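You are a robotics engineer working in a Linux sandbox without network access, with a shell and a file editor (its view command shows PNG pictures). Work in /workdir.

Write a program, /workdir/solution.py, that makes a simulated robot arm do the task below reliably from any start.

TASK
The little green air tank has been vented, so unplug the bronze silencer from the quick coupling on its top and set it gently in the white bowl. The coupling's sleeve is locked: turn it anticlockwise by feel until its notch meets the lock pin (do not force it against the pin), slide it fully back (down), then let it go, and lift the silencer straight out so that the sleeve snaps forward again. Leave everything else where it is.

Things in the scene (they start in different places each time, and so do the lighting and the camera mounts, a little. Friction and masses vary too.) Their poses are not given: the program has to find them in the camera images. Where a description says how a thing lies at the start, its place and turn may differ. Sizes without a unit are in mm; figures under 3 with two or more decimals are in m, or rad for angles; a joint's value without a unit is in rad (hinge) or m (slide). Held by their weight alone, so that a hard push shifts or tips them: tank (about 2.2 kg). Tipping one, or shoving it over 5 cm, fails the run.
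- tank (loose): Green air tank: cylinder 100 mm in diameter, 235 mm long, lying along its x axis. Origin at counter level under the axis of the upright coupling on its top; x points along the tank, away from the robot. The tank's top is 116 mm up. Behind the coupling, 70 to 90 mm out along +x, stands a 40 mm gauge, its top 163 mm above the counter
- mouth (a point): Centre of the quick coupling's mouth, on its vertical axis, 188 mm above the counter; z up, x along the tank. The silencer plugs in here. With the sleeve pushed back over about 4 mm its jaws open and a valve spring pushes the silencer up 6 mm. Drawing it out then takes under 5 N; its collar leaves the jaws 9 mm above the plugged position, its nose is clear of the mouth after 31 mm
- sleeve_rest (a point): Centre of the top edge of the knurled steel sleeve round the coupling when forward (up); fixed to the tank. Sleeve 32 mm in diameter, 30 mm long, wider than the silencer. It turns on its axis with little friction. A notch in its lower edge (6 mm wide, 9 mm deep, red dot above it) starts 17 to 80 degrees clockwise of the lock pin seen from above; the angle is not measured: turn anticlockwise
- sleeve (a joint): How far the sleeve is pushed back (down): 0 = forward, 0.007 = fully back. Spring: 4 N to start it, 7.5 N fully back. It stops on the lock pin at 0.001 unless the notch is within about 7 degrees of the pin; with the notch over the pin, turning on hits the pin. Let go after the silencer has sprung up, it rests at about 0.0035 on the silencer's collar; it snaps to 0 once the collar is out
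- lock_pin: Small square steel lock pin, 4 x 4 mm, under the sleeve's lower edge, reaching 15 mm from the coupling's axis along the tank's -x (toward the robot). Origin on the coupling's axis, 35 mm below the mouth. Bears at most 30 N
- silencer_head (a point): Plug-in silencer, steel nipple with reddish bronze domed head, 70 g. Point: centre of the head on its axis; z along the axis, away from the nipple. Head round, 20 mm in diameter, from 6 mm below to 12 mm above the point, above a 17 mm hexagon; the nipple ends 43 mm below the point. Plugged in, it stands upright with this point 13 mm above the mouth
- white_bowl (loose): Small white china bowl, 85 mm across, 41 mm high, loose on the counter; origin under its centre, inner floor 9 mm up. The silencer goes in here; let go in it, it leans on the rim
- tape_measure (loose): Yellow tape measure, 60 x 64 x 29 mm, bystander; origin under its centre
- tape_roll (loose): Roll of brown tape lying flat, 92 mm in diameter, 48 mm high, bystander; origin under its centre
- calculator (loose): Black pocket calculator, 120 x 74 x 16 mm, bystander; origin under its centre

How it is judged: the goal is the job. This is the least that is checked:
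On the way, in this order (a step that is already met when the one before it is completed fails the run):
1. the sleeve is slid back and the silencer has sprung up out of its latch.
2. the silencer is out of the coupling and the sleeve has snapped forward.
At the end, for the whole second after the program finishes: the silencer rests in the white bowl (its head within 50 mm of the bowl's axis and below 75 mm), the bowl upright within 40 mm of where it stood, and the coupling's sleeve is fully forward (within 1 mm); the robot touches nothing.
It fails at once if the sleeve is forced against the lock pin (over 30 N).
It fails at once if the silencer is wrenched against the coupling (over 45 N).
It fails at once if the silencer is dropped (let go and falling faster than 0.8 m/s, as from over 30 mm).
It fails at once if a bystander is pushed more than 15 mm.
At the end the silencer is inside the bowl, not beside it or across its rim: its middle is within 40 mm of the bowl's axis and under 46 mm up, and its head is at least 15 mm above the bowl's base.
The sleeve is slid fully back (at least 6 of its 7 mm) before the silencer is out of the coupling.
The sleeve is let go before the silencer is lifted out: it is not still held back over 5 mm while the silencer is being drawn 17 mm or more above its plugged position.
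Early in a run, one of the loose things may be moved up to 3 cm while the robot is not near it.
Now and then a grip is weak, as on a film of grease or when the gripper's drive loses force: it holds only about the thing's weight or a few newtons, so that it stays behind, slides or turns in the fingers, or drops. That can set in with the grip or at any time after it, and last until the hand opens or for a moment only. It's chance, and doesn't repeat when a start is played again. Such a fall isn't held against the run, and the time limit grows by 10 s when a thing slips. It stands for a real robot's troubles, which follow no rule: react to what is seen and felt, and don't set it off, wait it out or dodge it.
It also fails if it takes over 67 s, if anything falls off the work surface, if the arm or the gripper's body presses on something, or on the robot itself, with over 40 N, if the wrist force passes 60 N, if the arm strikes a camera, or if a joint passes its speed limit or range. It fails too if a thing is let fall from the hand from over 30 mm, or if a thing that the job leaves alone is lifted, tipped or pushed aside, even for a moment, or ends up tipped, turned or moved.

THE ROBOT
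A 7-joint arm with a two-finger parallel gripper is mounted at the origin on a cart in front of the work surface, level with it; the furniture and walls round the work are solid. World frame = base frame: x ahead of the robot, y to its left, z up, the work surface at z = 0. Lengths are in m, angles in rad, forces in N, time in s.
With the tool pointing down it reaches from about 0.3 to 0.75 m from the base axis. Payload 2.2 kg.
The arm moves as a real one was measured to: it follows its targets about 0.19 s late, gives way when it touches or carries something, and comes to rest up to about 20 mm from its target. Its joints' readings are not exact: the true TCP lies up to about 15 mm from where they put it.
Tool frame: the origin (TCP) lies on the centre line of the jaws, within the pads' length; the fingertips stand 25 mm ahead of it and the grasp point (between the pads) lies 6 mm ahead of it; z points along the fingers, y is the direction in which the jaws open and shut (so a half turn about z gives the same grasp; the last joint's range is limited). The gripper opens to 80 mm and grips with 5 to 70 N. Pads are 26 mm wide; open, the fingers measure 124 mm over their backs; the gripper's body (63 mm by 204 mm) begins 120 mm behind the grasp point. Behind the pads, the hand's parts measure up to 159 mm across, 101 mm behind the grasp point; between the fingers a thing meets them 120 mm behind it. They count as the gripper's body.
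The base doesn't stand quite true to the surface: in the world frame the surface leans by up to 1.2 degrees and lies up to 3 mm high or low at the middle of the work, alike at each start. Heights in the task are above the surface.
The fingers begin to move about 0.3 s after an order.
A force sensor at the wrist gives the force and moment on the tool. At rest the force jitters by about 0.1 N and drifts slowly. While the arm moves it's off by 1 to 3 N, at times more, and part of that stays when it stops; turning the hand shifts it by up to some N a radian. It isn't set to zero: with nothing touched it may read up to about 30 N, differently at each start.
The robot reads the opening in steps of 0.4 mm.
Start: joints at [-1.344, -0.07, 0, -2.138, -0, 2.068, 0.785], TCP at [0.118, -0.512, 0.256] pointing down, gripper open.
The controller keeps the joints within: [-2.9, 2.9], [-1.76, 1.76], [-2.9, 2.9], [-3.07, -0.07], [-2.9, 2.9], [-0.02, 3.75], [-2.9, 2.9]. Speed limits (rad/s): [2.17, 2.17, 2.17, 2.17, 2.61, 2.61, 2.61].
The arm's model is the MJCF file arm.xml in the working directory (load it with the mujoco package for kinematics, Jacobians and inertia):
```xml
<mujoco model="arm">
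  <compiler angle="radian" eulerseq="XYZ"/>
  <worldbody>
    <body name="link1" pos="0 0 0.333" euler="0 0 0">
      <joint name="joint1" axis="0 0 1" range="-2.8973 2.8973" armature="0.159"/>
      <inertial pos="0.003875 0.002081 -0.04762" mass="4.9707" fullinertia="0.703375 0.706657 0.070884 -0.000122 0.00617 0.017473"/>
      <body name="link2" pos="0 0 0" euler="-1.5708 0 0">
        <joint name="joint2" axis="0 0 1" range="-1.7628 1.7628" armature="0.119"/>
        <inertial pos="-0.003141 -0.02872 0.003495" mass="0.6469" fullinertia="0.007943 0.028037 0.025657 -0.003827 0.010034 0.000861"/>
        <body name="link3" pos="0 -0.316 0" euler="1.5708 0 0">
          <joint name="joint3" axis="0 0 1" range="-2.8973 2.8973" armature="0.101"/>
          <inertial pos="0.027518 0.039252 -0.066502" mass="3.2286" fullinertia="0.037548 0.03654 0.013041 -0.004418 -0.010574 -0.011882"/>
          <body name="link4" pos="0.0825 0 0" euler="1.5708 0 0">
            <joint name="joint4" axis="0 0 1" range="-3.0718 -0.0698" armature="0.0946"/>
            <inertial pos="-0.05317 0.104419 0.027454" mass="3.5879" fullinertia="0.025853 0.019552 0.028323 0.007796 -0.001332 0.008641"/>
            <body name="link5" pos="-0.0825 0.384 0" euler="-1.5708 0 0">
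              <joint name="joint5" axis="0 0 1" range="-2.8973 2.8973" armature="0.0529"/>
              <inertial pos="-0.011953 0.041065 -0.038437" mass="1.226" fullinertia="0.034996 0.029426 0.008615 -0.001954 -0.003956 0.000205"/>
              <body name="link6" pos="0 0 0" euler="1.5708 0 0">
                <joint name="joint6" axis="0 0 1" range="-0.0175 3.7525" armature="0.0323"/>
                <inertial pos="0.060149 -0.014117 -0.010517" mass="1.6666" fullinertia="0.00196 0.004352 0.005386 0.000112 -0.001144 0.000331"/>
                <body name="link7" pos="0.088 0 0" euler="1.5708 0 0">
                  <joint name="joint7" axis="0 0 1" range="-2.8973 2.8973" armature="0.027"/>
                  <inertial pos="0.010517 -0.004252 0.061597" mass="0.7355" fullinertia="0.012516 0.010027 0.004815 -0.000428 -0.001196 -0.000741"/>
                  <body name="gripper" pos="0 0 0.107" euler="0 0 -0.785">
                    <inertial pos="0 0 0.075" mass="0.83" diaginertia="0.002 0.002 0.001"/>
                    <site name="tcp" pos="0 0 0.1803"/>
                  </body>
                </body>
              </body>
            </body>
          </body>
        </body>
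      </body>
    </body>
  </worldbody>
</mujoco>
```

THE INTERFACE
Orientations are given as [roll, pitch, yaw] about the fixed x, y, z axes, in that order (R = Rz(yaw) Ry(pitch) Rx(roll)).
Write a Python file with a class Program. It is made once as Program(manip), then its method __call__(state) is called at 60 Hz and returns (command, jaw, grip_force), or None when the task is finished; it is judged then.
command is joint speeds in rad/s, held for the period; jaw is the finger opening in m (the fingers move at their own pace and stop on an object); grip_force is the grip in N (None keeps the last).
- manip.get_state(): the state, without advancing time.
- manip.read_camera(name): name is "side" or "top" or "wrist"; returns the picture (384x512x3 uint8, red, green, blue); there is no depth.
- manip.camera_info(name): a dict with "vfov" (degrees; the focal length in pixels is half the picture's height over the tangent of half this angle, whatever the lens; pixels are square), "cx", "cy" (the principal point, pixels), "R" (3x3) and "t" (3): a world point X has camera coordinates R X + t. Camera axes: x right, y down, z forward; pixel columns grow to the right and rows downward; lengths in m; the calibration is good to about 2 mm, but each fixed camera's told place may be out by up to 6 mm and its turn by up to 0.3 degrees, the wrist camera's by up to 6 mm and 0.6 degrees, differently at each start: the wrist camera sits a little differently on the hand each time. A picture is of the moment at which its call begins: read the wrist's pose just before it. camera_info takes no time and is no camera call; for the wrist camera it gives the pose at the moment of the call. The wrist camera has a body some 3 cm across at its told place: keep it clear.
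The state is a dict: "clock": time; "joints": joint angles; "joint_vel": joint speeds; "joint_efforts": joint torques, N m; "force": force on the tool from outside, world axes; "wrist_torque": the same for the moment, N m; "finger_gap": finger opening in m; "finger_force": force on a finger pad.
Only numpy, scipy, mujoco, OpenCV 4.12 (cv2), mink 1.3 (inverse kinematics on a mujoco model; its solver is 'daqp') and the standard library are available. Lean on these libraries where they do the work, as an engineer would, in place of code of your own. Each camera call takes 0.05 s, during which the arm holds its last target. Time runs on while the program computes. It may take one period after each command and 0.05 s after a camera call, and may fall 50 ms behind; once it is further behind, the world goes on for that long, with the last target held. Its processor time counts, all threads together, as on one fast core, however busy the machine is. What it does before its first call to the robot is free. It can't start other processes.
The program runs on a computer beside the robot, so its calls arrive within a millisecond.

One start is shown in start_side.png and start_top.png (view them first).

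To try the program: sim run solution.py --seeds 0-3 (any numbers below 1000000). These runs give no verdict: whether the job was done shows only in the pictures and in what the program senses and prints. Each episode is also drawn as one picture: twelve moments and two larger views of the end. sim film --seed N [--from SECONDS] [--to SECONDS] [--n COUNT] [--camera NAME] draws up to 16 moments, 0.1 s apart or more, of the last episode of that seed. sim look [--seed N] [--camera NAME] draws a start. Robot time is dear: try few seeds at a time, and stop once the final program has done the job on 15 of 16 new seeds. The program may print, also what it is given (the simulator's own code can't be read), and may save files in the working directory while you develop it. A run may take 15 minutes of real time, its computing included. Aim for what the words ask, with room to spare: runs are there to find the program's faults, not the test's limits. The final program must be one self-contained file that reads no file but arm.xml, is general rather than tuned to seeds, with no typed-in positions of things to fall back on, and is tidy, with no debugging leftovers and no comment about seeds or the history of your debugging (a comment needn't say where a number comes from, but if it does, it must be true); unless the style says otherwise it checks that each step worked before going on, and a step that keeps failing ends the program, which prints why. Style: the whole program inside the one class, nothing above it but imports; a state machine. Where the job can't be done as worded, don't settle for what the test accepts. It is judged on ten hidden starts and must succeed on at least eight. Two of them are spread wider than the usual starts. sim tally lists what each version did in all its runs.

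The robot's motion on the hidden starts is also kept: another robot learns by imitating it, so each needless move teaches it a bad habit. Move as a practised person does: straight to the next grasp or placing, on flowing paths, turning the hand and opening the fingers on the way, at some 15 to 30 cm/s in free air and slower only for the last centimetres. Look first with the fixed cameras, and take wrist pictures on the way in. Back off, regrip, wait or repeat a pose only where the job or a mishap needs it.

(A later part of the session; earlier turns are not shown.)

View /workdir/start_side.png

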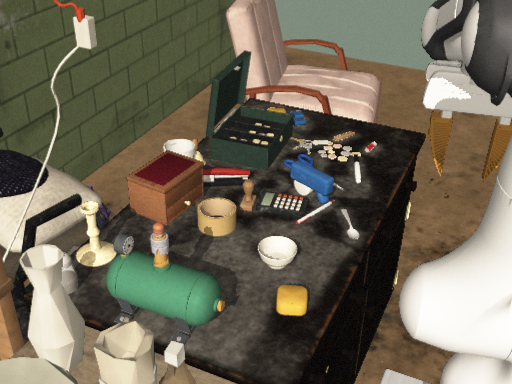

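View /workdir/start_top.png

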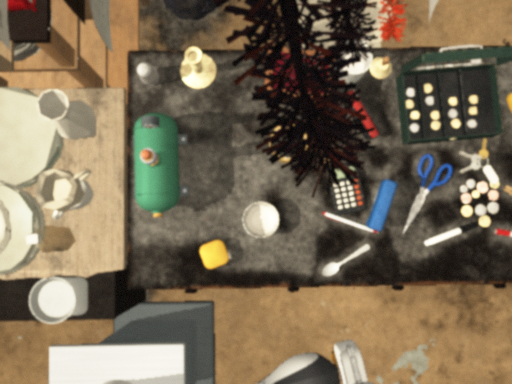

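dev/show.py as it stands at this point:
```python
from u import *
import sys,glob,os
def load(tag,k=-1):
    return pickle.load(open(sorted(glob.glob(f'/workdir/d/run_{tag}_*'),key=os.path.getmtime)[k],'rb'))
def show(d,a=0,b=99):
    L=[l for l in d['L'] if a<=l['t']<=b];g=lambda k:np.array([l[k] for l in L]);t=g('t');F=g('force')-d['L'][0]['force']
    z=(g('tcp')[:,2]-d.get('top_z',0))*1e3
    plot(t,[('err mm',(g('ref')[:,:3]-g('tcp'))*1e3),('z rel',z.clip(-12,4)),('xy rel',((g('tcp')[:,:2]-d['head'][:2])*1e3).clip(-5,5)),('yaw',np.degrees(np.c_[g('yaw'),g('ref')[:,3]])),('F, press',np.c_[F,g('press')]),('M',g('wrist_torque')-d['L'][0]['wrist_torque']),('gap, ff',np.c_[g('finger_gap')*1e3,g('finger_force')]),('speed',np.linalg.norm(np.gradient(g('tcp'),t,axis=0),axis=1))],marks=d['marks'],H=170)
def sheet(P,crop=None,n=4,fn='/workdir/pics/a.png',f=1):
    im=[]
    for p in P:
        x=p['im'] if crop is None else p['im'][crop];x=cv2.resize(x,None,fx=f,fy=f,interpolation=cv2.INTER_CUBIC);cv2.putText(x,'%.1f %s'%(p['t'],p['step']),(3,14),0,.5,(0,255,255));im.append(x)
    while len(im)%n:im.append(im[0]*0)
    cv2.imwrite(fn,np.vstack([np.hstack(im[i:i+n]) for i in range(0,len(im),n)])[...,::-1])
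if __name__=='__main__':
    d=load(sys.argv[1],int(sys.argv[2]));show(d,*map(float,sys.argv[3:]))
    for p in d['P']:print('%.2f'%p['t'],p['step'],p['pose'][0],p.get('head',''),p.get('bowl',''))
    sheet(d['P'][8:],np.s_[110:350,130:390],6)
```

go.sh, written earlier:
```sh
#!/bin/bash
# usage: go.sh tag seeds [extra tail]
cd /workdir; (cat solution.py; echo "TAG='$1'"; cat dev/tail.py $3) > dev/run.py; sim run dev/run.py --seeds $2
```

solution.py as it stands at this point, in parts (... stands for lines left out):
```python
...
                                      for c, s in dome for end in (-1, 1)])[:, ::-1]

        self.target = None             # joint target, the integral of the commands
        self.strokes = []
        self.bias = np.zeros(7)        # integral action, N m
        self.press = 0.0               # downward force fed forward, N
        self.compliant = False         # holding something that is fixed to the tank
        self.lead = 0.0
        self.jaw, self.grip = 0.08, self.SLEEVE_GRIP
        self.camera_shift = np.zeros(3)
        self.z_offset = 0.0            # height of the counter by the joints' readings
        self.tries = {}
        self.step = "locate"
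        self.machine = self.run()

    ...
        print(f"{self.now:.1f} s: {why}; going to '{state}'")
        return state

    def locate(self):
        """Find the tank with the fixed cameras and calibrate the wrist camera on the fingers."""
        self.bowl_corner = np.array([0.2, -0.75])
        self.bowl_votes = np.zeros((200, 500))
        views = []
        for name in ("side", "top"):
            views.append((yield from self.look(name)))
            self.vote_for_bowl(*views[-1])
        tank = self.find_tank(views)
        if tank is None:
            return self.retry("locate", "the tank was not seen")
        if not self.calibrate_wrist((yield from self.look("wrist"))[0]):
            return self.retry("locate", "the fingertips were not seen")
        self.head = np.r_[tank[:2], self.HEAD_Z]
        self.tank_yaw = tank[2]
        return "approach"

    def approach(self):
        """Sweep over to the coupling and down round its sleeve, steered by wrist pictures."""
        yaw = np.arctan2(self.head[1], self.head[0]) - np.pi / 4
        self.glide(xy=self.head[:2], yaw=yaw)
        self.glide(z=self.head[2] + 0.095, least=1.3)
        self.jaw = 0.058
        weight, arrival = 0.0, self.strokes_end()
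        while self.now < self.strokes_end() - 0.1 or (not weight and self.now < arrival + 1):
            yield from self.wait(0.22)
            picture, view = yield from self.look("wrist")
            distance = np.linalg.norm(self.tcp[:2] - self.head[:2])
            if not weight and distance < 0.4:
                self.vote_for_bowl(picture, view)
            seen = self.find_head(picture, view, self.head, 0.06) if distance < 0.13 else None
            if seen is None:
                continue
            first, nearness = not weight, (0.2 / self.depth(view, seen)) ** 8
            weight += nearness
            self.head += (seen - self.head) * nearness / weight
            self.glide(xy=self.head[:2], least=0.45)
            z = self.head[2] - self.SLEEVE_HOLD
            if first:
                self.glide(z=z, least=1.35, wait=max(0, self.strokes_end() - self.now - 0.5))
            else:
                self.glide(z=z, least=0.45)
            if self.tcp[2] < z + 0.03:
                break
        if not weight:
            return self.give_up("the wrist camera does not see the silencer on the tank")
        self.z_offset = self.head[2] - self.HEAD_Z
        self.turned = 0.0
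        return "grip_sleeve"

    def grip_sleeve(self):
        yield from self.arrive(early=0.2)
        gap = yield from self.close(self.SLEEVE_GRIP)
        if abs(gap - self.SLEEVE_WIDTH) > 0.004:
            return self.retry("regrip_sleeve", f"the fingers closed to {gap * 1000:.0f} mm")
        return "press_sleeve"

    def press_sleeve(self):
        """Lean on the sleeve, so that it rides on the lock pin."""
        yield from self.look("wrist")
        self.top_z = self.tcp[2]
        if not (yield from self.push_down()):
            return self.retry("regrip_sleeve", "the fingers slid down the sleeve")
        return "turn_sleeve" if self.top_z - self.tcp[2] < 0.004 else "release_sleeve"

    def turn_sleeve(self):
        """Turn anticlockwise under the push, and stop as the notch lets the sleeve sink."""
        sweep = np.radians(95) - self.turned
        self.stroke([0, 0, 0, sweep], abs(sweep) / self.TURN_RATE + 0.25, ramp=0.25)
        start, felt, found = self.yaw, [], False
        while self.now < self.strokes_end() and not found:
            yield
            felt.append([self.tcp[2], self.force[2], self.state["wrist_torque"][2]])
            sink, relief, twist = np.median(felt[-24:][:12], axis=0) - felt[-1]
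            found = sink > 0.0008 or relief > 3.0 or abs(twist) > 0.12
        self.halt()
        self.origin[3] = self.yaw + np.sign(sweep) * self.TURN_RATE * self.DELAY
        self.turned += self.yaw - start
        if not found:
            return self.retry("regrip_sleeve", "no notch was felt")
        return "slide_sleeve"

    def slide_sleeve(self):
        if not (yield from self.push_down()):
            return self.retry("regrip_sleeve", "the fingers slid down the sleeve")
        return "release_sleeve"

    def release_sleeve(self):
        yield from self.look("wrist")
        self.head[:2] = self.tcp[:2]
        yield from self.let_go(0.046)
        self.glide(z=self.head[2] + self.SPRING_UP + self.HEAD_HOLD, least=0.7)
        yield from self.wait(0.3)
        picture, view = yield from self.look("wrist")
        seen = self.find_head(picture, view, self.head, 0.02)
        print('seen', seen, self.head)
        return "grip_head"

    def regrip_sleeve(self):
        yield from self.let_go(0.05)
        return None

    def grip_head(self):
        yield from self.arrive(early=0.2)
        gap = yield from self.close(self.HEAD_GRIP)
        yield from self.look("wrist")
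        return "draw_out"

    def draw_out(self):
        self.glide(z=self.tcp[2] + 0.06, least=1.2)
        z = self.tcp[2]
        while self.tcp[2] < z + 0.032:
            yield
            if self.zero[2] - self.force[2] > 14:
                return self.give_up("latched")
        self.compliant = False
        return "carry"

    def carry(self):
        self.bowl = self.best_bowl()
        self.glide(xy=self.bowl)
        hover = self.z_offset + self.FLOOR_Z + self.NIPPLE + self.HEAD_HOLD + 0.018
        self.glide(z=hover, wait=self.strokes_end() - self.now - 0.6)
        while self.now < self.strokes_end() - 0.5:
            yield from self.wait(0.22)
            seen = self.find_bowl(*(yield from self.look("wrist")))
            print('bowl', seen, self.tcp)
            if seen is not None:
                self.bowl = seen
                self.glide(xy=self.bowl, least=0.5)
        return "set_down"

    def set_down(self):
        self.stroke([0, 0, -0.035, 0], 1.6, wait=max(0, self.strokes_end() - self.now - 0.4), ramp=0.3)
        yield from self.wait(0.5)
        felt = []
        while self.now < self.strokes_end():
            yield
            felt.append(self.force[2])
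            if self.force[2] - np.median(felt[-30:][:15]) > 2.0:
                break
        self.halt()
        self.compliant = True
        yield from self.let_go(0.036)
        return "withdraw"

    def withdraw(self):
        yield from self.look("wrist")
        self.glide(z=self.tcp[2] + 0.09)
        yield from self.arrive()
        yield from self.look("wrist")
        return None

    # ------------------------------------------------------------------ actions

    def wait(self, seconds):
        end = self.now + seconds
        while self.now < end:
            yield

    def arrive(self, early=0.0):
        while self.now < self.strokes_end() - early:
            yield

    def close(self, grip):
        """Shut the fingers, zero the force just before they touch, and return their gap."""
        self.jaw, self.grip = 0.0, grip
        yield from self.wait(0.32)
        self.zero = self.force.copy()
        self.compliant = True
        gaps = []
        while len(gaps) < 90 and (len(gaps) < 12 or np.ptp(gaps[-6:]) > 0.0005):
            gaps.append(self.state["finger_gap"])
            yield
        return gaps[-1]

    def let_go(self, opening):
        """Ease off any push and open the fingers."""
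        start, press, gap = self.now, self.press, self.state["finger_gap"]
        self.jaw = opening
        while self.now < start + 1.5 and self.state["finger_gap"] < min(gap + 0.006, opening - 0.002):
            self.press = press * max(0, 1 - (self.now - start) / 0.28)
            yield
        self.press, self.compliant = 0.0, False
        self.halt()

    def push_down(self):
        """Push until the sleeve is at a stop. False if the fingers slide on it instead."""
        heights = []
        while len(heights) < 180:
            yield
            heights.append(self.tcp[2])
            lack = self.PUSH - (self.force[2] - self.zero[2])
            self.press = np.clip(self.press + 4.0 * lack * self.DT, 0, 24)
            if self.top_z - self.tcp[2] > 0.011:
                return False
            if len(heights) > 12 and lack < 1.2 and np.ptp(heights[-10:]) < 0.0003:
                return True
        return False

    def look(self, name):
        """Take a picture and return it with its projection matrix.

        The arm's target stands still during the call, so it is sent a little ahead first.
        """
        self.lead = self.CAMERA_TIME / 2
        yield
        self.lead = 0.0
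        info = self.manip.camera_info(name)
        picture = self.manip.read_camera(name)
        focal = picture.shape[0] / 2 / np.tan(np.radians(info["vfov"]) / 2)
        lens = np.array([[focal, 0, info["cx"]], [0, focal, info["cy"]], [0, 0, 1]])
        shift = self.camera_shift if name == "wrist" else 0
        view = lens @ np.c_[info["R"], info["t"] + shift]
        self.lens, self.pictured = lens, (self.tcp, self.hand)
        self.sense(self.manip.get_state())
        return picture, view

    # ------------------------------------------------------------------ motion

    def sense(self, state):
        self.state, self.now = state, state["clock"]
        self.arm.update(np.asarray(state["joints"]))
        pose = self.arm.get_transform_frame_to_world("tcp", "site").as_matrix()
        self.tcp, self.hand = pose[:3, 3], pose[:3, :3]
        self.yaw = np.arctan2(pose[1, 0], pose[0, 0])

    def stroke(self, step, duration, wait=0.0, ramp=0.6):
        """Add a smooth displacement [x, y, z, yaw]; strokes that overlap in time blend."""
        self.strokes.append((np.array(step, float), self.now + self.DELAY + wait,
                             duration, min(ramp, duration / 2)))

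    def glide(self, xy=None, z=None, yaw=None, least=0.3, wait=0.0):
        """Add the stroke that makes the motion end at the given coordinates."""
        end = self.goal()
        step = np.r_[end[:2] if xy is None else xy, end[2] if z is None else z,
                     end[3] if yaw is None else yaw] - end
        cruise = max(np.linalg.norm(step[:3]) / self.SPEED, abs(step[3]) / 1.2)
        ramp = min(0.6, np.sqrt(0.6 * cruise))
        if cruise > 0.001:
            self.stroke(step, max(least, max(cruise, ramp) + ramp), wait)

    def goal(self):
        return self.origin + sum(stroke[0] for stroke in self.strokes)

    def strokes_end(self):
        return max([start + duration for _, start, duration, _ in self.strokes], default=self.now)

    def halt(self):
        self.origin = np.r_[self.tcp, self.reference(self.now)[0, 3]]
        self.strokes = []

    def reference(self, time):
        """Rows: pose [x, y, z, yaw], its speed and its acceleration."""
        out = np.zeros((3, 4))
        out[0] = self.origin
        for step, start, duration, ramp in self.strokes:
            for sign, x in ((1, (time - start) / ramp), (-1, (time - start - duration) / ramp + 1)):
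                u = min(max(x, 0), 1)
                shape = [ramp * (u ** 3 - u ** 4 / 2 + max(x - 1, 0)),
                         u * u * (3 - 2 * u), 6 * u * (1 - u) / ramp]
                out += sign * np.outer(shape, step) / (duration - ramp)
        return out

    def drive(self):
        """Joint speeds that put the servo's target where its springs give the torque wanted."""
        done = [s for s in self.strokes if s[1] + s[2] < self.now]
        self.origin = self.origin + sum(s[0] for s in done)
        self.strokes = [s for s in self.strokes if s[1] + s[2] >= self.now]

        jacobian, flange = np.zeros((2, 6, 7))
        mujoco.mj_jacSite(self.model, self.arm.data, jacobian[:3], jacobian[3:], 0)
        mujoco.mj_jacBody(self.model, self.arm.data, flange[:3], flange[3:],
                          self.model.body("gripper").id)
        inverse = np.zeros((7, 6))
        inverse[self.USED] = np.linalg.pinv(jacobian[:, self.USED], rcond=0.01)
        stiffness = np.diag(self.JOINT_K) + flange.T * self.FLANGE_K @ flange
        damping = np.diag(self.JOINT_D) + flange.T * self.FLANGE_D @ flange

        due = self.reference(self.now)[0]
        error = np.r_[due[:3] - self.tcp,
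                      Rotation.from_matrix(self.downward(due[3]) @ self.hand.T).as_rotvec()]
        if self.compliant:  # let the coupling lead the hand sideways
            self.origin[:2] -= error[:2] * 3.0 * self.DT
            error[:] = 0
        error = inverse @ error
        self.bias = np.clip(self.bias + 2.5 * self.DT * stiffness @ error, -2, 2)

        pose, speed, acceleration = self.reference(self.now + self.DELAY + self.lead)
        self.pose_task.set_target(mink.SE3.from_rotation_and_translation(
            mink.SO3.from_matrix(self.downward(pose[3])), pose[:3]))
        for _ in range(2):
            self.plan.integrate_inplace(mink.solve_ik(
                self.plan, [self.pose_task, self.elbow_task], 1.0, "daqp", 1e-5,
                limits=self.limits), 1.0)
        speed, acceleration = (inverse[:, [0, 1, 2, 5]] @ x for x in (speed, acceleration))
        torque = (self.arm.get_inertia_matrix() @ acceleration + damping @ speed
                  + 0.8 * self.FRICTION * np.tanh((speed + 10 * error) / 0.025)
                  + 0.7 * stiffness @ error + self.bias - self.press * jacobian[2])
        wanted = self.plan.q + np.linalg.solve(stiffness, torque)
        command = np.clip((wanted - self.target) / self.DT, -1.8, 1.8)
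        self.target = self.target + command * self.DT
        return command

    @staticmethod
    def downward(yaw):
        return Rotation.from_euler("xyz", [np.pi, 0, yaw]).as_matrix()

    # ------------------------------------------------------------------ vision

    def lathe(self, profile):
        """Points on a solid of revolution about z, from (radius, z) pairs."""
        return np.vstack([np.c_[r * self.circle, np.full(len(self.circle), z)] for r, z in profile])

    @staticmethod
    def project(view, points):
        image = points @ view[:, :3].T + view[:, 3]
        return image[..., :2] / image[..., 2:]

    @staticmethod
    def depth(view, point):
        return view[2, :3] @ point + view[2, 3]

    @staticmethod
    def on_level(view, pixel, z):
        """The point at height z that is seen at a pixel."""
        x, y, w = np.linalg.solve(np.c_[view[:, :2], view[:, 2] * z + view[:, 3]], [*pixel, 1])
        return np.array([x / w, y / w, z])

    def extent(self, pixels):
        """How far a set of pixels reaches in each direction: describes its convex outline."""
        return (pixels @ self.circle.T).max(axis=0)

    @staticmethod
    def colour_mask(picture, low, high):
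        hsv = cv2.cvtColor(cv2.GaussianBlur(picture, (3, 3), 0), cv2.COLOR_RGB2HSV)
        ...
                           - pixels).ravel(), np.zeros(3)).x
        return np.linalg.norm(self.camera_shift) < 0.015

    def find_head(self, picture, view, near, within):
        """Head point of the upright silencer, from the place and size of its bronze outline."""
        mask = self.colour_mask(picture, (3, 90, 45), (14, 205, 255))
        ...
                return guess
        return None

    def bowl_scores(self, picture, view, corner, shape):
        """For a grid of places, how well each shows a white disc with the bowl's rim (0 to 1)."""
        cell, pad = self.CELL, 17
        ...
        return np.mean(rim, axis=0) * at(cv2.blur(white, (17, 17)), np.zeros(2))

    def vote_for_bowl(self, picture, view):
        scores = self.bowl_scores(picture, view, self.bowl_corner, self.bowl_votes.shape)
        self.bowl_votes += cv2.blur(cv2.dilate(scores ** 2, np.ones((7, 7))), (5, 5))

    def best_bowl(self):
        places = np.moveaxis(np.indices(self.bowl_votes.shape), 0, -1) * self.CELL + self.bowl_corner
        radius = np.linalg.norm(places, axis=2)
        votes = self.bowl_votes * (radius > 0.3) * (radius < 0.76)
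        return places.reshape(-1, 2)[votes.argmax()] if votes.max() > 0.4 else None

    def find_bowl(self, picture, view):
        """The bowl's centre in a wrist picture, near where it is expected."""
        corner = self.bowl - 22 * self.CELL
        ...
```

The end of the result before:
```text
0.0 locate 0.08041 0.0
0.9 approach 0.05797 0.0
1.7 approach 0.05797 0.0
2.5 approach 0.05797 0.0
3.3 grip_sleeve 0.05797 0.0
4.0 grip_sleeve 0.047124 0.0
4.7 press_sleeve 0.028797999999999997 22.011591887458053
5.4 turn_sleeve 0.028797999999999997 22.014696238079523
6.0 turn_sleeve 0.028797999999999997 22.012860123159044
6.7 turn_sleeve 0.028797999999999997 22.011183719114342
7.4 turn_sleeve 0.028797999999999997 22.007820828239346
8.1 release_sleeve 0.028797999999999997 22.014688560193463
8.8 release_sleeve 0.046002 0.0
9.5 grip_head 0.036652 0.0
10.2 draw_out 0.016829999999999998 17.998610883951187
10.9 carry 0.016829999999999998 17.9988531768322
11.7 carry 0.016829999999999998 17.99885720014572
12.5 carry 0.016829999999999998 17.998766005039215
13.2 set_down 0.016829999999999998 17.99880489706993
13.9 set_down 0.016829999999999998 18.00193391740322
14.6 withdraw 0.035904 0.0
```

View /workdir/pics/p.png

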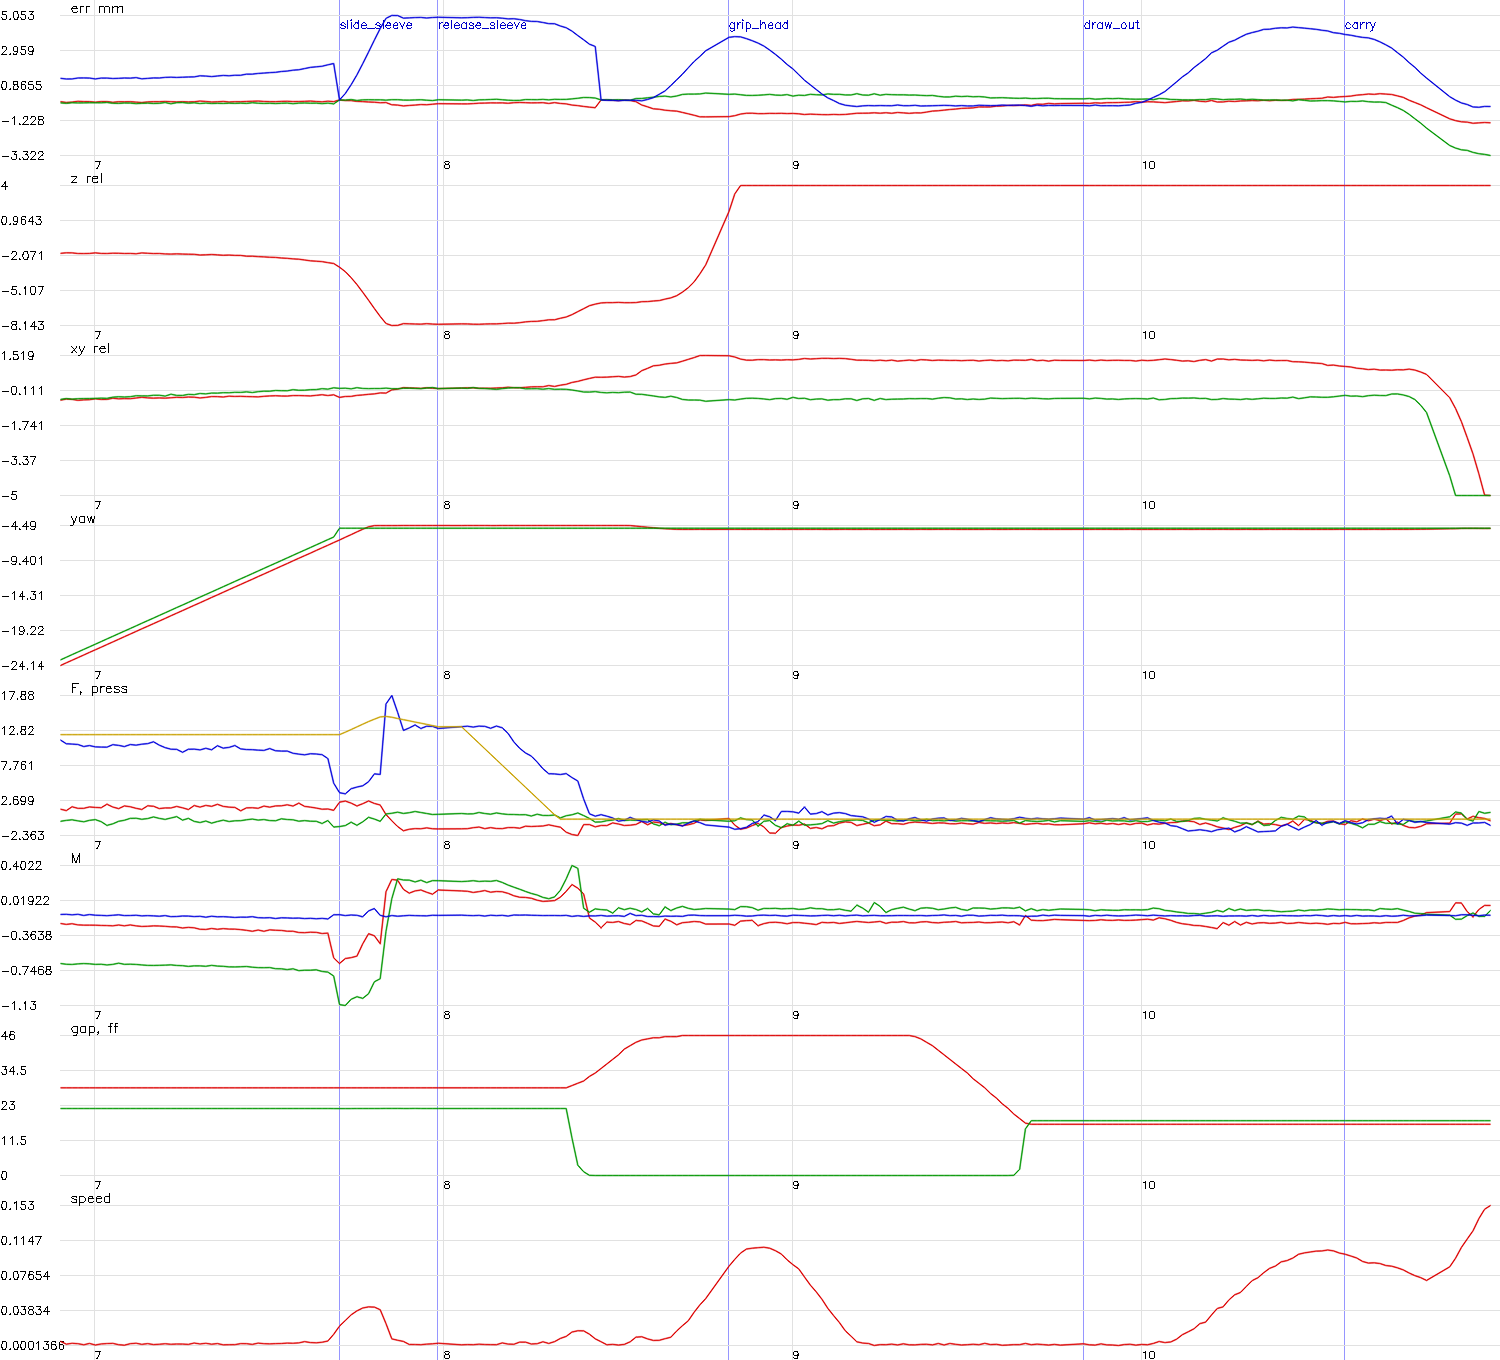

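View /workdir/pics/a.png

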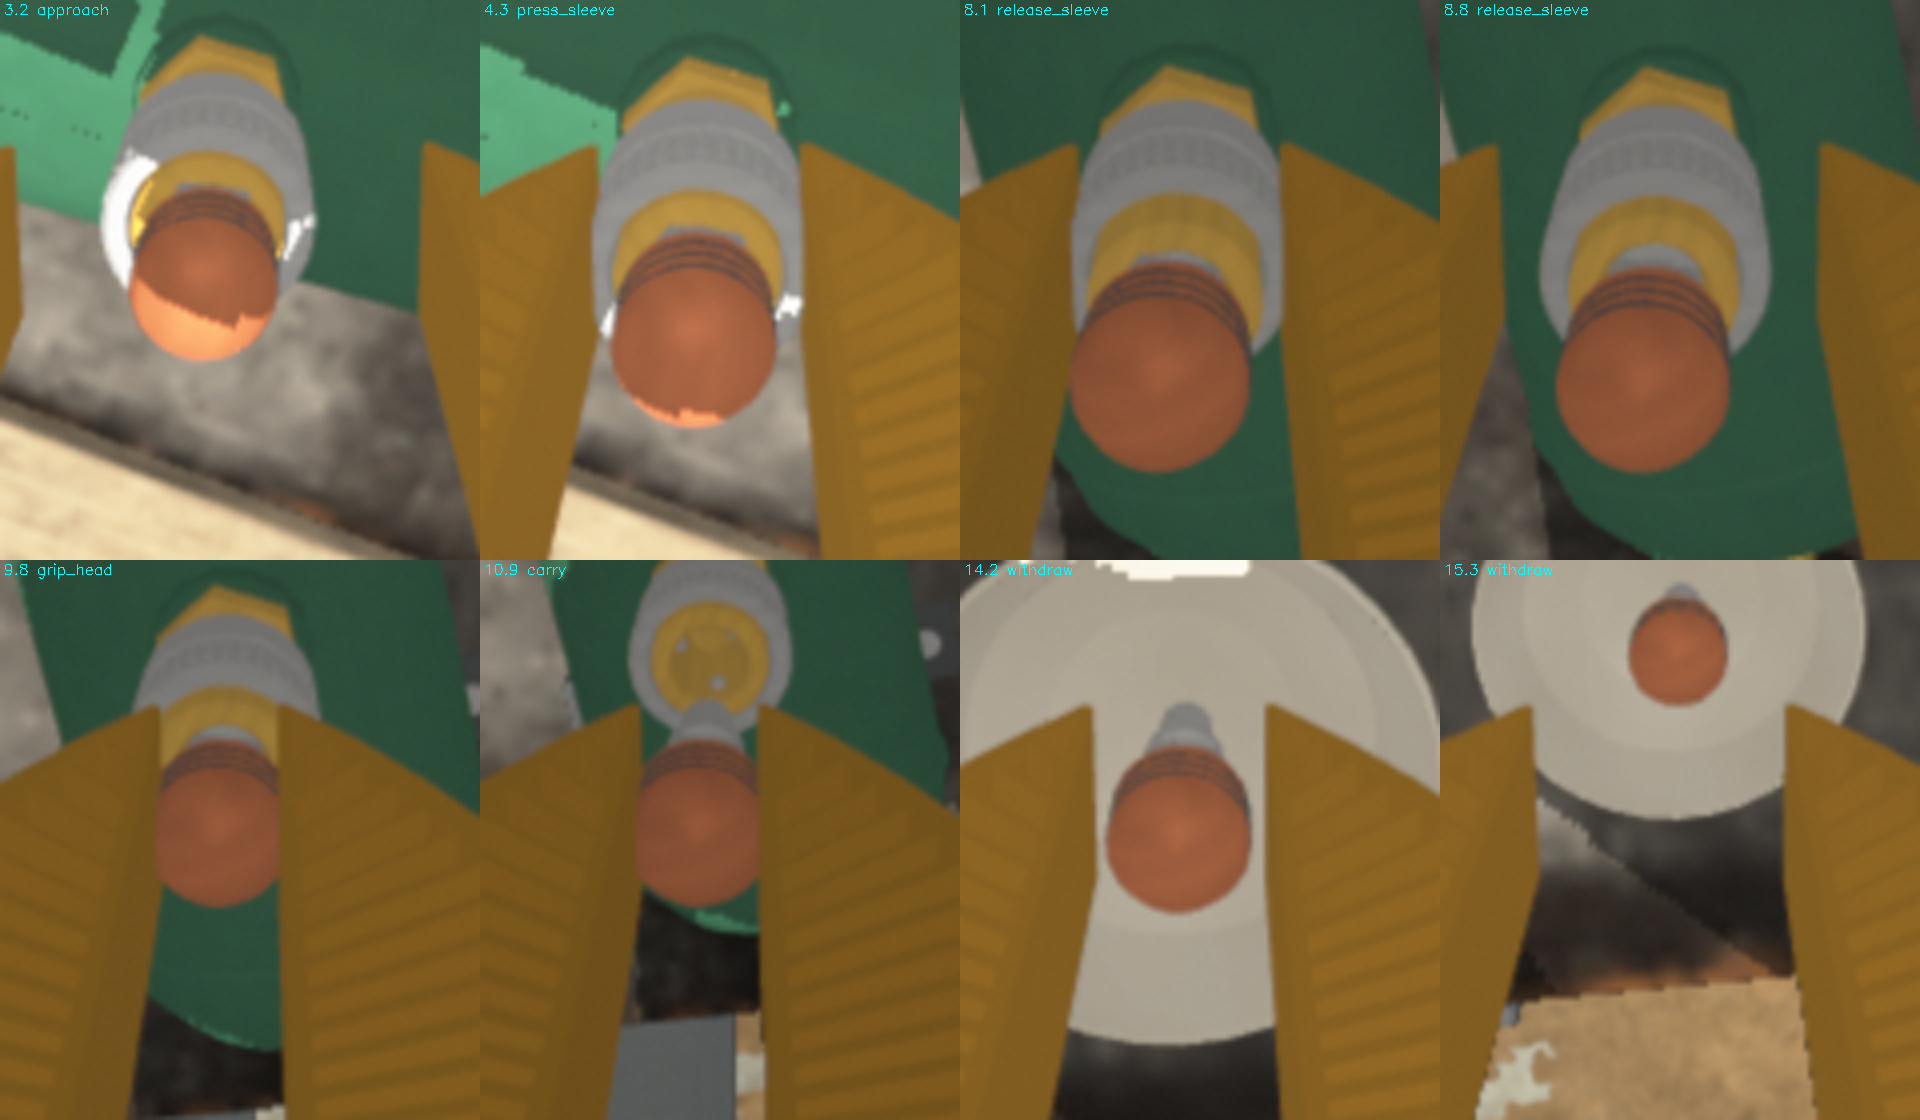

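```bash
cd /workdir; cat > dev/ed1.py <<'E'
s=open('solution.py').read()
a=s.index('    def locate(self):');b=s.index('    def look(self, name):')
s=s[:a]+'''    def locate(self):
        """Find tank and bowl with the fixed cameras; calibrate the wrist camera on the fingers."""
        views = []
        for name in ("side", "top"):
            picture, view = yield from self.look(name)
            views.append((picture, view))
            self.vote_for_bowl(picture, view)
            self.old_bronze[name] = cv2.dilate(self.bronze_mask(picture), np.ones((5, 5)))
        tank = self.find_tank(views)
        if tank is None:
            return self.retry("locate", "the tank was not seen")
        picture, _ = yield from self.look("wrist")
        if not self.calibrate_wrist(picture):
            return self.retry("locate", "the fingertips were not seen")
        self.head = np.r_[tank[:2], self.HEAD_Z]
        self.tank_yaw = tank[2]
        return "approach"

    def approach(self):
        """Sweep over to the coupling and down round its sleeve, steered by wrist pictures."""
        self.jaw = 0.058
        self.glide(xy=self.head[:2], yaw=np.arctan2(self.head[1], self.head[0]) - np.pi / 4)
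        self.glide(z=self.head[2] + 0.09, least=1.3)
        weight = 0.0
        while self.time_left() > -0.3 and not (weight and self.tcp[2] < self.goal()[2] + 0.035):
            yield from self.wait(0.2)
            distance = np.linalg.norm(self.tcp[:2] - self.head[:2])
            if distance > 0.42:
                continue
            picture, view = yield from self.look("wrist")
            seen = self.find_head(picture, view, self.head, 0.075) if distance < 0.12 else None
            if not weight:
                self.vote_for_bowl(picture, view)
            if seen is None:
                continue
            first, nearness = not weight, (0.2 / self.depth(view, seen)) ** 8
            weight += nearness
            self.head += (seen - self.head) * nearness / weight
            self.glide(xy=self.head[:2], least=0.45)
            self.glide(z=self.head[2] - self.SLEEVE_HOLD, least=1.35 if first else 0.45,
                       wait=self.time_left() - 0.5 if first else 0)
        if not weight:
            return self.retry("locate", "the wrist camera does not see the silencer on the tank")
        self.z_offset = self.head[2] - self.HEAD_Z
        return "grip_sleeve"

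    def grip_sleeve(self):
        if not (yield from self.close_on(self.SLEEVE_WIDTH, self.SLEEVE_GRIP)):
            yield from self.let_go(0.058)
            self.glide(z=self.head[2] + 0.09)
            yield from self.wait(self.time_left())
            return self.retry("approach", "the fingers missed the sleeve")
        self.top_z = self.tcp[2]
        return "push_sleeve"

    def push_sleeve(self):
        """Push the sleeve down to a stop; how far it went tells the lock pin from the end."""
        heights = []
        while True:
            yield
            heights.append(self.tcp[2])
            travel = self.top_z - self.tcp[2]
            lack = self.PUSH - (self.force[2] - self.zero[2])
            self.press = np.clip(self.press + 4.0 * lack * self.DT, 0, 20)
            if travel > 0.012 or len(heights) > 150:
                return self.retry("regrip_sleeve", "the fingers slide on the sleeve")
            if len(heights) > 10 and lack < 1.2 and np.ptp(heights[-8:]) < 0.0003:
                break
        # On a second grip the sleeve may start half way back, resting on the silencer's collar.
        enough = 0.0035 if self.top_z - heights[0] < 0.0005 and self.tries else 0.006
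        return "release_sleeve" if travel > enough else "turn_sleeve"

    def turn_sleeve(self):
        """Turn anticlockwise under the push, and stop as the notch lets the sleeve sink."""
        sweep = self.turn_limit - self.turned
        self.stroke([0, 0, 0, sweep], abs(sweep) / self.TURN_RATE + 0.25, ramp=0.25)
        start, felt, found, blocked = self.goal()[3] - sweep, [], False, False
        while self.time_left() > 0 and not found and not blocked:
            yield
            felt.append([self.tcp[2], self.force[2], self.state["wrist_torque"][2]])
            sink, relief, twist = np.median(felt[-24:][:12], axis=0) - felt[-1]
            found, blocked = sink > 0.0012 or relief > 3.0, abs(twist) > 0.15
        self.brake(0.05)
        self.turned += self.goal()[3] - start
        if found:
            return "push_sleeve"
        if blocked:
            return self.retry("regrip_sleeve", "the sleeve resists turning")
        self.turn_limit = np.radians(90) - self.turn_limit
        return self.retry("turn_sleeve", "no notch was felt in the whole sweep")

    def regrip_sleeve(self):
        yield from self.let_go(0.05)
        self.glide(xy=self.head[:2], z=self.head[2] - self.SLEEVE_HOLD, least=0.7)
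        return "grip_sleeve"

    def release_sleeve(self):
        """Let the sleeve go, see that the silencer has sprung up, and move up to its head."""
        self.head[:2] = self.tcp[:2]
        yield from self.let_go(0.044)
        self.glide(xy=self.head[:2], z=self.head[2] + self.SPRING_UP + self.HEAD_HOLD, least=0.75)
        yield from self.wait(0.2)
        seen = self.find_head(*(yield from self.look("wrist")), self.head, 0.02)
        if seen is not None and seen[2] - self.head[2] < 0.0015 and not self.tries:
            self.brake(0.2)
            return self.retry("regrip_sleeve", "the silencer has not sprung up")
        return "grip_head"

    def grip_head(self):
        if not (yield from self.close_on(2 * self.HEAD_RADIUS, self.HEAD_GRIP)):
            return self.retry("search", "the fingers missed the silencer")
        self.hang = np.array([0, 0, self.HEAD_HOLD + self.NIPPLE])
        return "draw_out"

    def draw_out(self):
        """Lift straight up until the nose is well clear of the coupling's mouth."""
        clear = self.tcp[2] + 0.036
        self.glide(z=clear + 0.026, least=1.2)
        while self.tcp[2] < clear:
            yield
            if self.zero[2] - self.force[2] > 9 or self.time_left() < -0.5:
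                self.halt()
                return self.retry("regrip_sleeve", "the silencer is still latched")
            if not self.holding():
                return self.retry("search", "the silencer stayed behind")
        self.compliant = False
        return "carry"

    def carry(self):
        """Swing over to the bowl, and start down once the wrist camera has seen it."""
        if self.bowl is None:
            self.bowl = self.best_bowl()
        if self.bowl is None:
            return self.give_up("the bowl was not seen")
        yaw = self.free_yaw(self.bowl, lambda yaws: np.abs(yaws - self.goal()[3]))
        offset = (self.downward(yaw) @ self.hang)[:2]
        self.glide(xy=self.bowl - offset, yaw=yaw)
        low = self.z_offset + self.FLOOR_Z + self.hang[2] + 0.016
        sighted = False
        while self.time_left() > (0.75 if sighted else -0.5):
            yield from self.wait(0.2)
            if not self.holding():
                return self.retry("search", "the silencer slipped out of the fingers")
            seen = self.find_bowl(*(yield from self.look("wrist")))
            if seen is not None:
                self.bowl = seen
                self.glide(xy=self.bowl - offset, least=0.5)
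                self.glide(z=low, wait=self.time_left() - 0.7)
                sighted = True
        if sighted:
            return "set_down"
        self.bowl_votes[np.linalg.norm(self.places - self.bowl, axis=2) < 0.05] = -np.inf
        self.bowl = None
        for name in ("wrist", "side", "top"):
            self.vote_for_bowl(*(yield from self.look(name)))
        return self.retry("carry", "the bowl is not where it was expected")

    def set_down(self):
        """Feel for the bowl's floor and let go."""
        touched = yield from self.feel_down(0.042, self.holding)
        if not self.holding():
            return self.retry("search", "the silencer slipped out of the fingers")
        if not touched:
            return self.give_up("the bowl's floor was not felt")
        yield from self.let_go(0.036)
        return "withdraw"

    def withdraw(self):
        """Rise clear and see that the silencer is in the bowl."""
        self.glide(z=self.z_offset + 0.16, least=1.0)
        yield from self.wait(0.3)
        self.jaw = 0.07
        yield from self.wait(self.time_left())
        if self.in_bowl(*(yield from self.look("wrist"))):
            return None
        return self.retry("search", "the silencer is not seen in the bowl")

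    def search(self):
        """After a slip: see whether the silencer is in the coupling or where it has fallen."""
        self.brake(0.25)
        self.compliant, self.jaw = False, 0.07
        self.glide(z=max(self.goal()[2], self.z_offset + 0.16))
        yield from self.wait(0.8)
        picture, view = yield from self.look("wrist")
        seen = self.find_head(picture, view, self.head + [0, 0, 0.01], 0.015)
        if seen is not None:
            self.jaw = 0.044
            self.glide(xy=self.head[:2], z=max(seen[2], self.head[2]) + self.HEAD_HOLD, least=0.7)
            return "grip_head"
        yield from self.wait(0.7)  # let it stop rolling
        clues = []
        for name in ("wrist", "side", "top"):
            picture, view = yield from self.look(name)
            if name == "wrist":
                if self.in_bowl(picture, view):
                    return None
                clues += 2 * [point for point, _ in self.find_lying(picture, view)]
            else:
                fresh = self.bronze_mask(picture) & ~self.old_bronze[name]
                clues += [point for point, _ in self.blobs(fresh, view, self.z_offset + 0.012, 0.3)]
        self.clues = sorted(
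            (c[:2] for c in clues if 0.28 < np.linalg.norm(c[:2]) < 0.76),
            key=lambda c: np.linalg.norm(c - self.tcp[:2])
            - 0.15 * sum(np.linalg.norm(c - other[:2]) < 0.035 for other in clues))
        self.clues = self.clues[:4] + [self.tcp[:2], self.head[:2]]
        if self.bowl is not None:
            self.clues.append(self.bowl)
        return "inspect"

    def inspect(self):
        """Take the wrist camera to the likeliest place left."""
        if not self.clues:
            return self.give_up("the fallen silencer was not found")
        place = self.clues[0]
        self.clues = [c for c in self.clues if np.linalg.norm(c - place) > 0.04]
        self.glide(z=self.z_offset + self.CLEAR_Z)
        self.glide(xy=place, wait=self.time_left() - 0.4)
        yield from self.wait(self.time_left())
        picture, view = yield from self.look("wrist")
        if self.in_bowl(picture, view):
            return None
        seen = self.find_head(picture, view, self.head + [0, 0, 0.01], 0.015)
        if seen is not None:
            return self.retry("search", "the silencer is back in the coupling")
        lying = self.find_lying(picture, view)
        if not lying:
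            return "inspect"
        self.fallen = lying[0]
        return "pick_up"

    def pick_up(self):
        """Grip the lying silencer across its head and lift it."""
        point, heading = self.fallen
        yaw = self.free_yaw(point[:2], lambda yaws: np.abs(np.sin(yaws - heading)))
        if min(self.clearance(point[:2], yaw)) < 0.003:
            return self.give_up("the silencer lies too close to the tank to be gripped")
        self.jaw = 0.04
        self.glide(xy=point[:2], yaw=yaw)
        self.glide(z=self.z_offset + self.TIP + 0.02, least=1.6, wait=self.time_left() - 0.3)
        while self.time_left() > 0.7:
            yield from self.wait(0.2)
            for seen, direction in self.find_lying(*(yield from self.look("wrist")))[:1]:
                if np.linalg.norm(seen - point) < 0.03:
                    point, heading = seen, direction
                    self.glide(xy=point[:2], least=0.5)
        yield from self.feel_down(0.034, lambda: True)
        self.compliant = False
        self.glide(z=self.tcp[2] + 0.002)
        if not (yield from self.close_on(2 * self.HEAD_RADIUS, self.HEAD_GRIP)):
            return self.retry("search", "the fingers missed the fallen silencer")
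        self.compliant = False
        # The silencer's middle lies to one side of the fingers and meets the bowl's wall first.
        self.hang = np.array([0.012 * np.sign(np.cos(heading - yaw)), 0, self.TIP + 0.012])
        self.glide(z=self.z_offset + self.CLEAR_Z)
        yield from self.wait(self.time_left() - 0.5)
        return "carry"

    # ------------------------------------------------------------------ actions

    def wait(self, seconds):
        end = self.now + seconds
        while self.now < end:
            yield

    def holding(self):
        return self.state["finger_gap"] > 0.009

    def close_on(self, width, grip):
        """Shut the fingers as the hand arrives. True if they stop on something this wide."""
        free, gaps, ordered = self.force[2], [], None
        while ordered is None or self.now < ordered + 2.5:
            yield
            gap = self.state["finger_gap"]
            if ordered is None and self.time_left() < 0.35:
                self.jaw, self.grip, ordered = 0.0, grip, self.now
            if gap > width + 0.004 or ordered is None:
                self.zero = self.force.copy()
                if self.force[2] - free > 9:
                    self.halt()
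                    return False
                continue
            self.compliant = True
            gaps.append(gap)
            if len(gaps) > 8 and np.ptp(gaps[-5:]) < 0.0005:
                return width - 0.008 < gap  # the pads give by about 3 mm
        return False

    def let_go(self, opening):
        """Ease off any push while the fingers open."""
        start, press, gap = self.now, self.press, self.state["finger_gap"]
        self.jaw = opening
        while self.now < start + 1.5 and self.state["finger_gap"] < min(gap + 0.007, opening - 0.002):
            self.press = press * max(0, 1 - (self.now - start) / 0.28)
            yield
        self.press, self.compliant = 0.0, False
        self.halt()

    def feel_down(self, depth, go_on):
        """Let the descent run out into a creep. True once something is touched."""
        creep = self.now + self.time_left()
        self.stroke([0, 0, -depth, 0], depth / 0.022 + 0.3, self.time_left() - 0.5, ramp=0.3)
        felt, touched = [], False
        while self.time_left() > 0 and go_on() and not touched:
            yield
            felt.append(self.force[2])
            rise = self.force[2] - np.median(felt[-36:][:18])
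            touched = rise > (2.2 if self.now > creep else 5.0)
        self.halt()
        self.compliant = True
        return touched

    def clearance(self, xy, yaw):
        """Room between the lowered hand and the coupling, the gauge and the tank's shell."""
        along = np.array([np.cos(self.tank_yaw), np.sin(self.tank_yaw)])
        to_hand = self.downward(yaw)[:2, :2].T

        def room(spots, radius, centre, half_size):
            local = (self.head[:2] + np.outer(spots, along) - xy) @ to_hand.T - centre
            return np.linalg.norm(np.maximum(np.abs(local) - half_size, 0), axis=1).min() - radius

        shell = np.linspace(-1, 1, 15) * (self.TANK_LENGTH / 2 - self.TANK_RADIUS)
        return (room([0, 0.08], 0.02, [0, 0], [0.032, 0.102]),            # the gripper's body
                room([0, 0.08], 0.02, [0.07, 0], [0.02, 0.03]),           # the wrist camera
                room(shell, self.TANK_RADIUS, [0, 0], [0.013, 0.034]))    # the fingers

    def free_yaw(self, xy, cost):
        """The cheapest yaw at which the hand can go down at xy with room to spare."""
        facing = np.arctan2(xy[1], xy[0])
        yaws = np.r_[self.goal()[3], facing + np.linspace(-1.8, 1.8, 37)]
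        tight = [np.maximum([0.03, 0.02, 0.012] - np.array(self.clearance(xy, yaw)), 0).sum()
                 for yaw in yaws]
        return yaws[np.argmin(cost(yaws) + 0.03 * np.abs(yaws - yaws[0]) + 60 * np.array(tight))]

'''+s[b:]
s=s.replace('''    TRIES = 4
''','''    CLEAR_Z = 0.25         # TCP height at which the fingers pass over the coupling
    TRIES = 5
''')
s=s.replace('''        self.tries = {}
''','''        self.turned = 0.0
        self.turn_limit = np.radians(100)
        self.bowl = None
        self.bowl_votes = np.zeros((200, 500))  # over the counter within the arm's reach
        self.places = np.moveaxis(np.indices(self.bowl_votes.shape), 0, -1) * self.CELL + [0.2, -0.75]
        self.old_bronze = {}
        self.tries = {}
''')
s=s.replace("self.now + self.DELAY + wait,","self.now + self.DELAY + max(wait, 0),")
a=s.index('    def strokes_end(self):');b=s.index('    def reference(')
s=s[:a]+'''    def time_left(self):
        """Time until the last stroke ends; negative afterwards."""
        return self.motion_end - self.now

    def halt(self):
        """Stop where the hand is."""
        self.origin = np.r_[self.tcp, self.reference(self.now)[0, 3]]
        self.strokes, self.motion_end = [], self.now

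    def brake(self, duration):
        """Replace the planned motion by a smooth stop."""
        start = self.now + self.DELAY
        pose, speed, _ = self.reference(start)
        self.origin = pose - speed * duration / 2
        self.strokes = [(speed * duration, start - duration, 2 * duration, duration)]
        self.motion_end = start + duration

'''+s[b:]
s=s.replace('''        self.strokes.append((np.array(step, float), self.now + self.DELAY + max(wait, 0),
                             duration, min(ramp, duration / 2)))
''','''        start = self.now + self.DELAY + max(wait, 0)
        self.strokes.append((np.array(step, float), start, duration, min(ramp, duration / 2)))
        self.motion_end = max(self.motion_end, start + duration)
''')
s=s.replace('''        self.strokes = []
        self.bias''','''        self.strokes = []
        self.motion_end = 0.0
        self.bias''')
a=s.index('    def find_head(');b=s.index('    def bowl_scores(')
s=s[:a]+'''    def bronze_mask(self, picture):
        return self.colour_mask(picture, (3, 90, 45), (14, 205, 255))

    def blobs(self, mask, view, z, least):
        """(point, outline) of each blob about the size that the head would have at height z."""
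        for contour in cv2.findContours(mask, cv2.RETR_EXTERNAL, cv2.CHAIN_APPROX_NONE)[0]:
            if len(contour) < 12:
                continue
            pixels = contour[:, 0].astype(float)
            point = self.on_level(view, pixels.mean(axis=0), z)
            radius = self.lens[0, 0] * self.HEAD_RADIUS / self.depth(view, point)
            if least < cv2.contourArea(contour) / (np.pi * radius ** 2) < 2.2:
                yield point, pixels

    def find_head(self, picture, view, near, within):
        """Head point of the upright silencer, from the place and size of its bronze outline."""
        if self.depth(view, near) < 0.1:
            return None
        for point, pixels in self.blobs(self.bronze_mask(picture), view, near[2], 0.5):
            if np.linalg.norm(point - near) > within:
                continue
            normals = pixels - pixels.mean(axis=0)
            normals /= np.linalg.norm(normals, axis=1, keepdims=True) + 1e-9
            reach = self.snap_to_edges(picture, pixels + 0.5 * normals, normals, 2.5) @ self.circle.T

            def misfit(place):
                return (reach - self.extent(self.project(view, self.head_shape + place))).max(axis=1)

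            for loss in ("soft_l1", "cauchy"):
                fit = least_squares(misfit, point, loss=loss, f_scale=0.3, x_scale=0.001,
                                    ftol=1e-3, max_nfev=15)
                point = fit.x
            if np.median(np.abs(fit.fun)) < 0.5 and abs(point[2] - near[2]) < 0.03:
                return point
        return None

    def find_lying(self, picture, view):
        """(head point, heading of the nipple) for bronze blobs with a shaft, clearest first."""
        found = []
        headings = np.radians(np.arange(0, 360, 4))
        along = np.c_[np.cos(headings), np.sin(headings), np.zeros(len(headings))]
        across = np.cross([0, 0, 1], along)
        blue = np.log(np.float32(picture[..., 2]) + 20)
        for point, pixels in self.blobs(self.bronze_mask(picture), view, self.z_offset + 0.01, 0.45):
            if max(cv2.minAreaRect(np.float32(pixels))[1]) > 0.032 * self.lens[0, 0] / self.depth(view, point):
                continue
            shaft = point + along[:, None] * np.linspace(0.012, 0.042, 16)[:, None]

            def level(offset):
                grid = np.float32(self.project(view, shaft + offset * across[:, None]))
                return cv2.remap(blue, grid[..., 0], grid[..., 1], cv2.INTER_LINEAR,
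                                 borderMode=cv2.BORDER_REPLICATE)

            steel = np.mean([level(offset) for offset in (-0.003, 0, 0.003)], axis=0)
            contrast = np.clip(steel - np.maximum(level(-0.011), level(0.011)), -0.1, 0.6).mean(axis=1)
            if contrast.max() > 0.15:
                found.append((contrast.max(), point, headings[contrast.argmax()]))
        return [entry[1:] for entry in sorted(found, key=lambda entry: -entry[0])]

    def in_bowl(self, picture, view):
        """Whether a wrist picture shows the silencer's head inside the bowl's rim."""
        centre = None if self.bowl is None else self.find_bowl(picture, view)
        heads = self.blobs(self.bronze_mask(picture), view, self.z_offset + self.RIM_Z, 0.3)
        return centre is not None and any(np.linalg.norm(p[:2] - centre) < 0.04 for p, _ in heads)

'''+s[b:]
s=s.replace("self.bowl_scores(picture, view, self.bowl_corner, self.bowl_votes.shape)","self.bowl_scores(picture, view, self.places[0, 0], self.bowl_votes.shape)")
a=s.index('    def best_bowl(');b=s.index('    def find_bowl(')
s=s[:a]+'''    def best_bowl(self):
        radius = np.linalg.norm(self.places, axis=2)
        votes = np.where((radius > 0.28) & (radius < 0.76), self.bowl_votes, 0)
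        return self.places.reshape(-1, 2)[votes.argmax()] if votes.max() > 0.3 else None

'''+s[b:]
open('solution.py','w').write(s)
E
python dev/ed1.py; cat > dev/summ.py <<'E'
from show import *
for f in sorted(glob.glob(f'/workdir/d/run_{sys.argv[1]}_*'),key=os.path.getmtime):
    d=pickle.load(open(f,'rb'));L=d['L'];g=lambda k,st:np.array([l[k] for l in L if l['step'] in st])
    hs=[(p['head'][2]-d['head'][2])*1e3 for p in d['P'] if p.get('head') is not None]
    try:
        F=g('force',['push_sleeve','turn_sleeve'])-g('zero',['push_sleeve','turn_sleeve']);M=g('wrist_torque',['push_sleeve','turn_sleeve','release_sleeve'])[:,2]
        Fd=g('force',['draw_out'])-g('zero',['draw_out']);Fs=g('force',['set_down']);z=g('tcp',['set_down'])[:,2]
        print(f[-8:-4],'T%.1f'%L[-1]['t'],'head',d['head'].round(3),'bowl',d['bowl'].round(3),'turn %.0f'%np.degrees(d['turned']),'pin %.1f trav %.1f'%((d['top_z']-g('tcp',['turn_sleeve'])[0,2])*1e3,(d['top_z']-g('tcp',['push_sleeve'])[:,2].min())*1e3),'Fz %.0f lat %.1f dMz %.2f'%(F[:,2].max(),np.linalg.norm(F[:,:2],axis=1).max(),np.abs(M[12:]-M[:-12]).max()),'draw %.1f lat %.1f'%(-Fd[:,2].min(),np.linalg.norm(Fd[:,:2],axis=1).max()),'set %.1f dz %.1f'%(Fs[:,2].max()-np.median(Fs[:,2]),(z.min()-d['z_offset']-.065)*1e3),'\n     hz',np.round(hs,1),'bowls',''.join('-' if p['bowl'] is None else 'o' for p in d['P'] if 'bowl' in p),'shift',(d['camera_shift']*1e3).round(1),d['tries'])
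    except Exception as e:print(f,e,d['marks'])
E
time dev/go.sh b 1-4; python dev/summ.py b
```

```text
seed 1: ran (14.73 s)
  peaks (forces smoothed over 0.04 s; joint_speed as a share of its limit): {'wrist_N': 11.46, 'joint_speed': 0.3}
  printed:
    locate@0.0 approach@0.2 grip_sleeve@4.0 push_sleeve@4.9 turn_sleeve@5.3 push_sleeve@6.2 release_sleeve@6.4 grip_head@7.1 draw_out@8.0 carry@8.8 set_down@10.6 withdraw@12.3 None@13.4 head [ 0.643 -0.137  0.217] turned 16
seed 2: ran (14.57 s)
  peaks (forces smoothed over 0.04 s; joint_speed as a share of its limit): {'wrist_N': 12.14, 'joint_speed': 0.27}
  printed:
    locate@0.0 approach@0.2 grip_sleeve@3.5 push_sleeve@4.4 turn_sleeve@4.9 push_sleeve@6.5 release_sleeve@6.7 grip_head@7.4 draw_out@8.3 carry@9.1 set_down@10.7 withdraw@12.1 None@13.3 head [ 0.582 -0.257  0.211] turned 33
seed 3: ran (15.37 s, 0.06 s of it while the program computed)
  peaks (forces smoothed over 0.04 s; joint_speed as a share of its limit): {'wrist_N': 12.05, 'joint_speed': 0.27}
  printed:
    locate@0.0 approach@0.2 grip_sleeve@3.5 push_sleeve@4.4 turn_sleeve@4.8 push_sleeve@6.9 release_sleeve@7.2 grip_head@7.9 draw_out@8.8 carry@9.5 set_down@11.4 withdraw@12.9 None@14.0 head [ 0.602 -0.199  0.215] turned 44
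seed 4: ran (14.87 s)
  peaks (forces smoothed over 0.04 s; joint_speed as a share of its limit): {'wrist_N': 12.33, 'joint_speed': 0.59}
  printed:
    locate@0.0 approach@0.2 grip_sleeve@3.5 push_sleeve@4.2 turn_sleeve@4.7 push_sleeve@6.8 release_sleeve@7.0 grip_head@7.7 draw_out@8.6 carry@9.4 set_down@11.0 withdraw@12.4 None@13.6 head [ 0.516 -0.167  0.216] turned 44
seed 1 drawn, picture: /workdir/pics/film_10_1.png
seed 2 drawn, picture: /workdir/pics/film_10_2.png
seed 3 drawn, picture: /workdir/pics/film_10_3.png
seed 4 drawn, picture: /workdir/pics/film_10_4.png
4 run
4364 T13.9 head [ 0.602 -0.199  0.215] bowl [ 0.435 -0.41 ] turn 44 pin 1.9 trav 8.1 Fz 17 lat 3.6 dMz 0.08 draw 1.4 lat 1.1 set 5.7 dz -2.2 
     hz [ 2.4  1.4  1.3  0.1 -0.6  5.2] bowls oooooooo shift [-0.   0.6 -2.6] {}
4919 T13.4 head [ 0.643 -0.137  0.217] bowl [ 0.541 -0.383] turn 16 pin 1.9 trav 7.9 Fz 16 lat 3.4 dMz 0.06 draw 1.9 lat 1.3 set 5.1 dz -2.9 
     hz [-0.7 -1.2  0.5  0.3  5.7] bowls oooooooo shift [-4.2  2.7 -0.2] {}
6888 T13.5 head [ 0.516 -0.167  0.216] bowl [ 0.65  -0.322] turn 44 pin 1.9 trav 7.9 Fz 16 lat 4.6 dMz 0.07 draw 1.6 lat 1.1 set 5.7 dz -1.9 
     hz [-0.8 -0.1 -0.   0.7 -0.2  3.1] bowls ooooooo shift [-0.  -2.   4.1] {}
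4962 T13.2 head [ 0.582 -0.257  0.211] bowl [ 0.399 -0.363] turn 33 pin 1.9 trav 8.0 Fz 16 lat 4.7 dMz 0.08 draw 2.4 lat 1.2 set 9.6 dz -1.0 
     hz [ 4.3  1.5  1.8 -0.2 -0.6] bowls ooooooo shift [1.1 4.  0.5] {}

real	1m13.543s
user	0m0.049s
sys	0m0.016s
```

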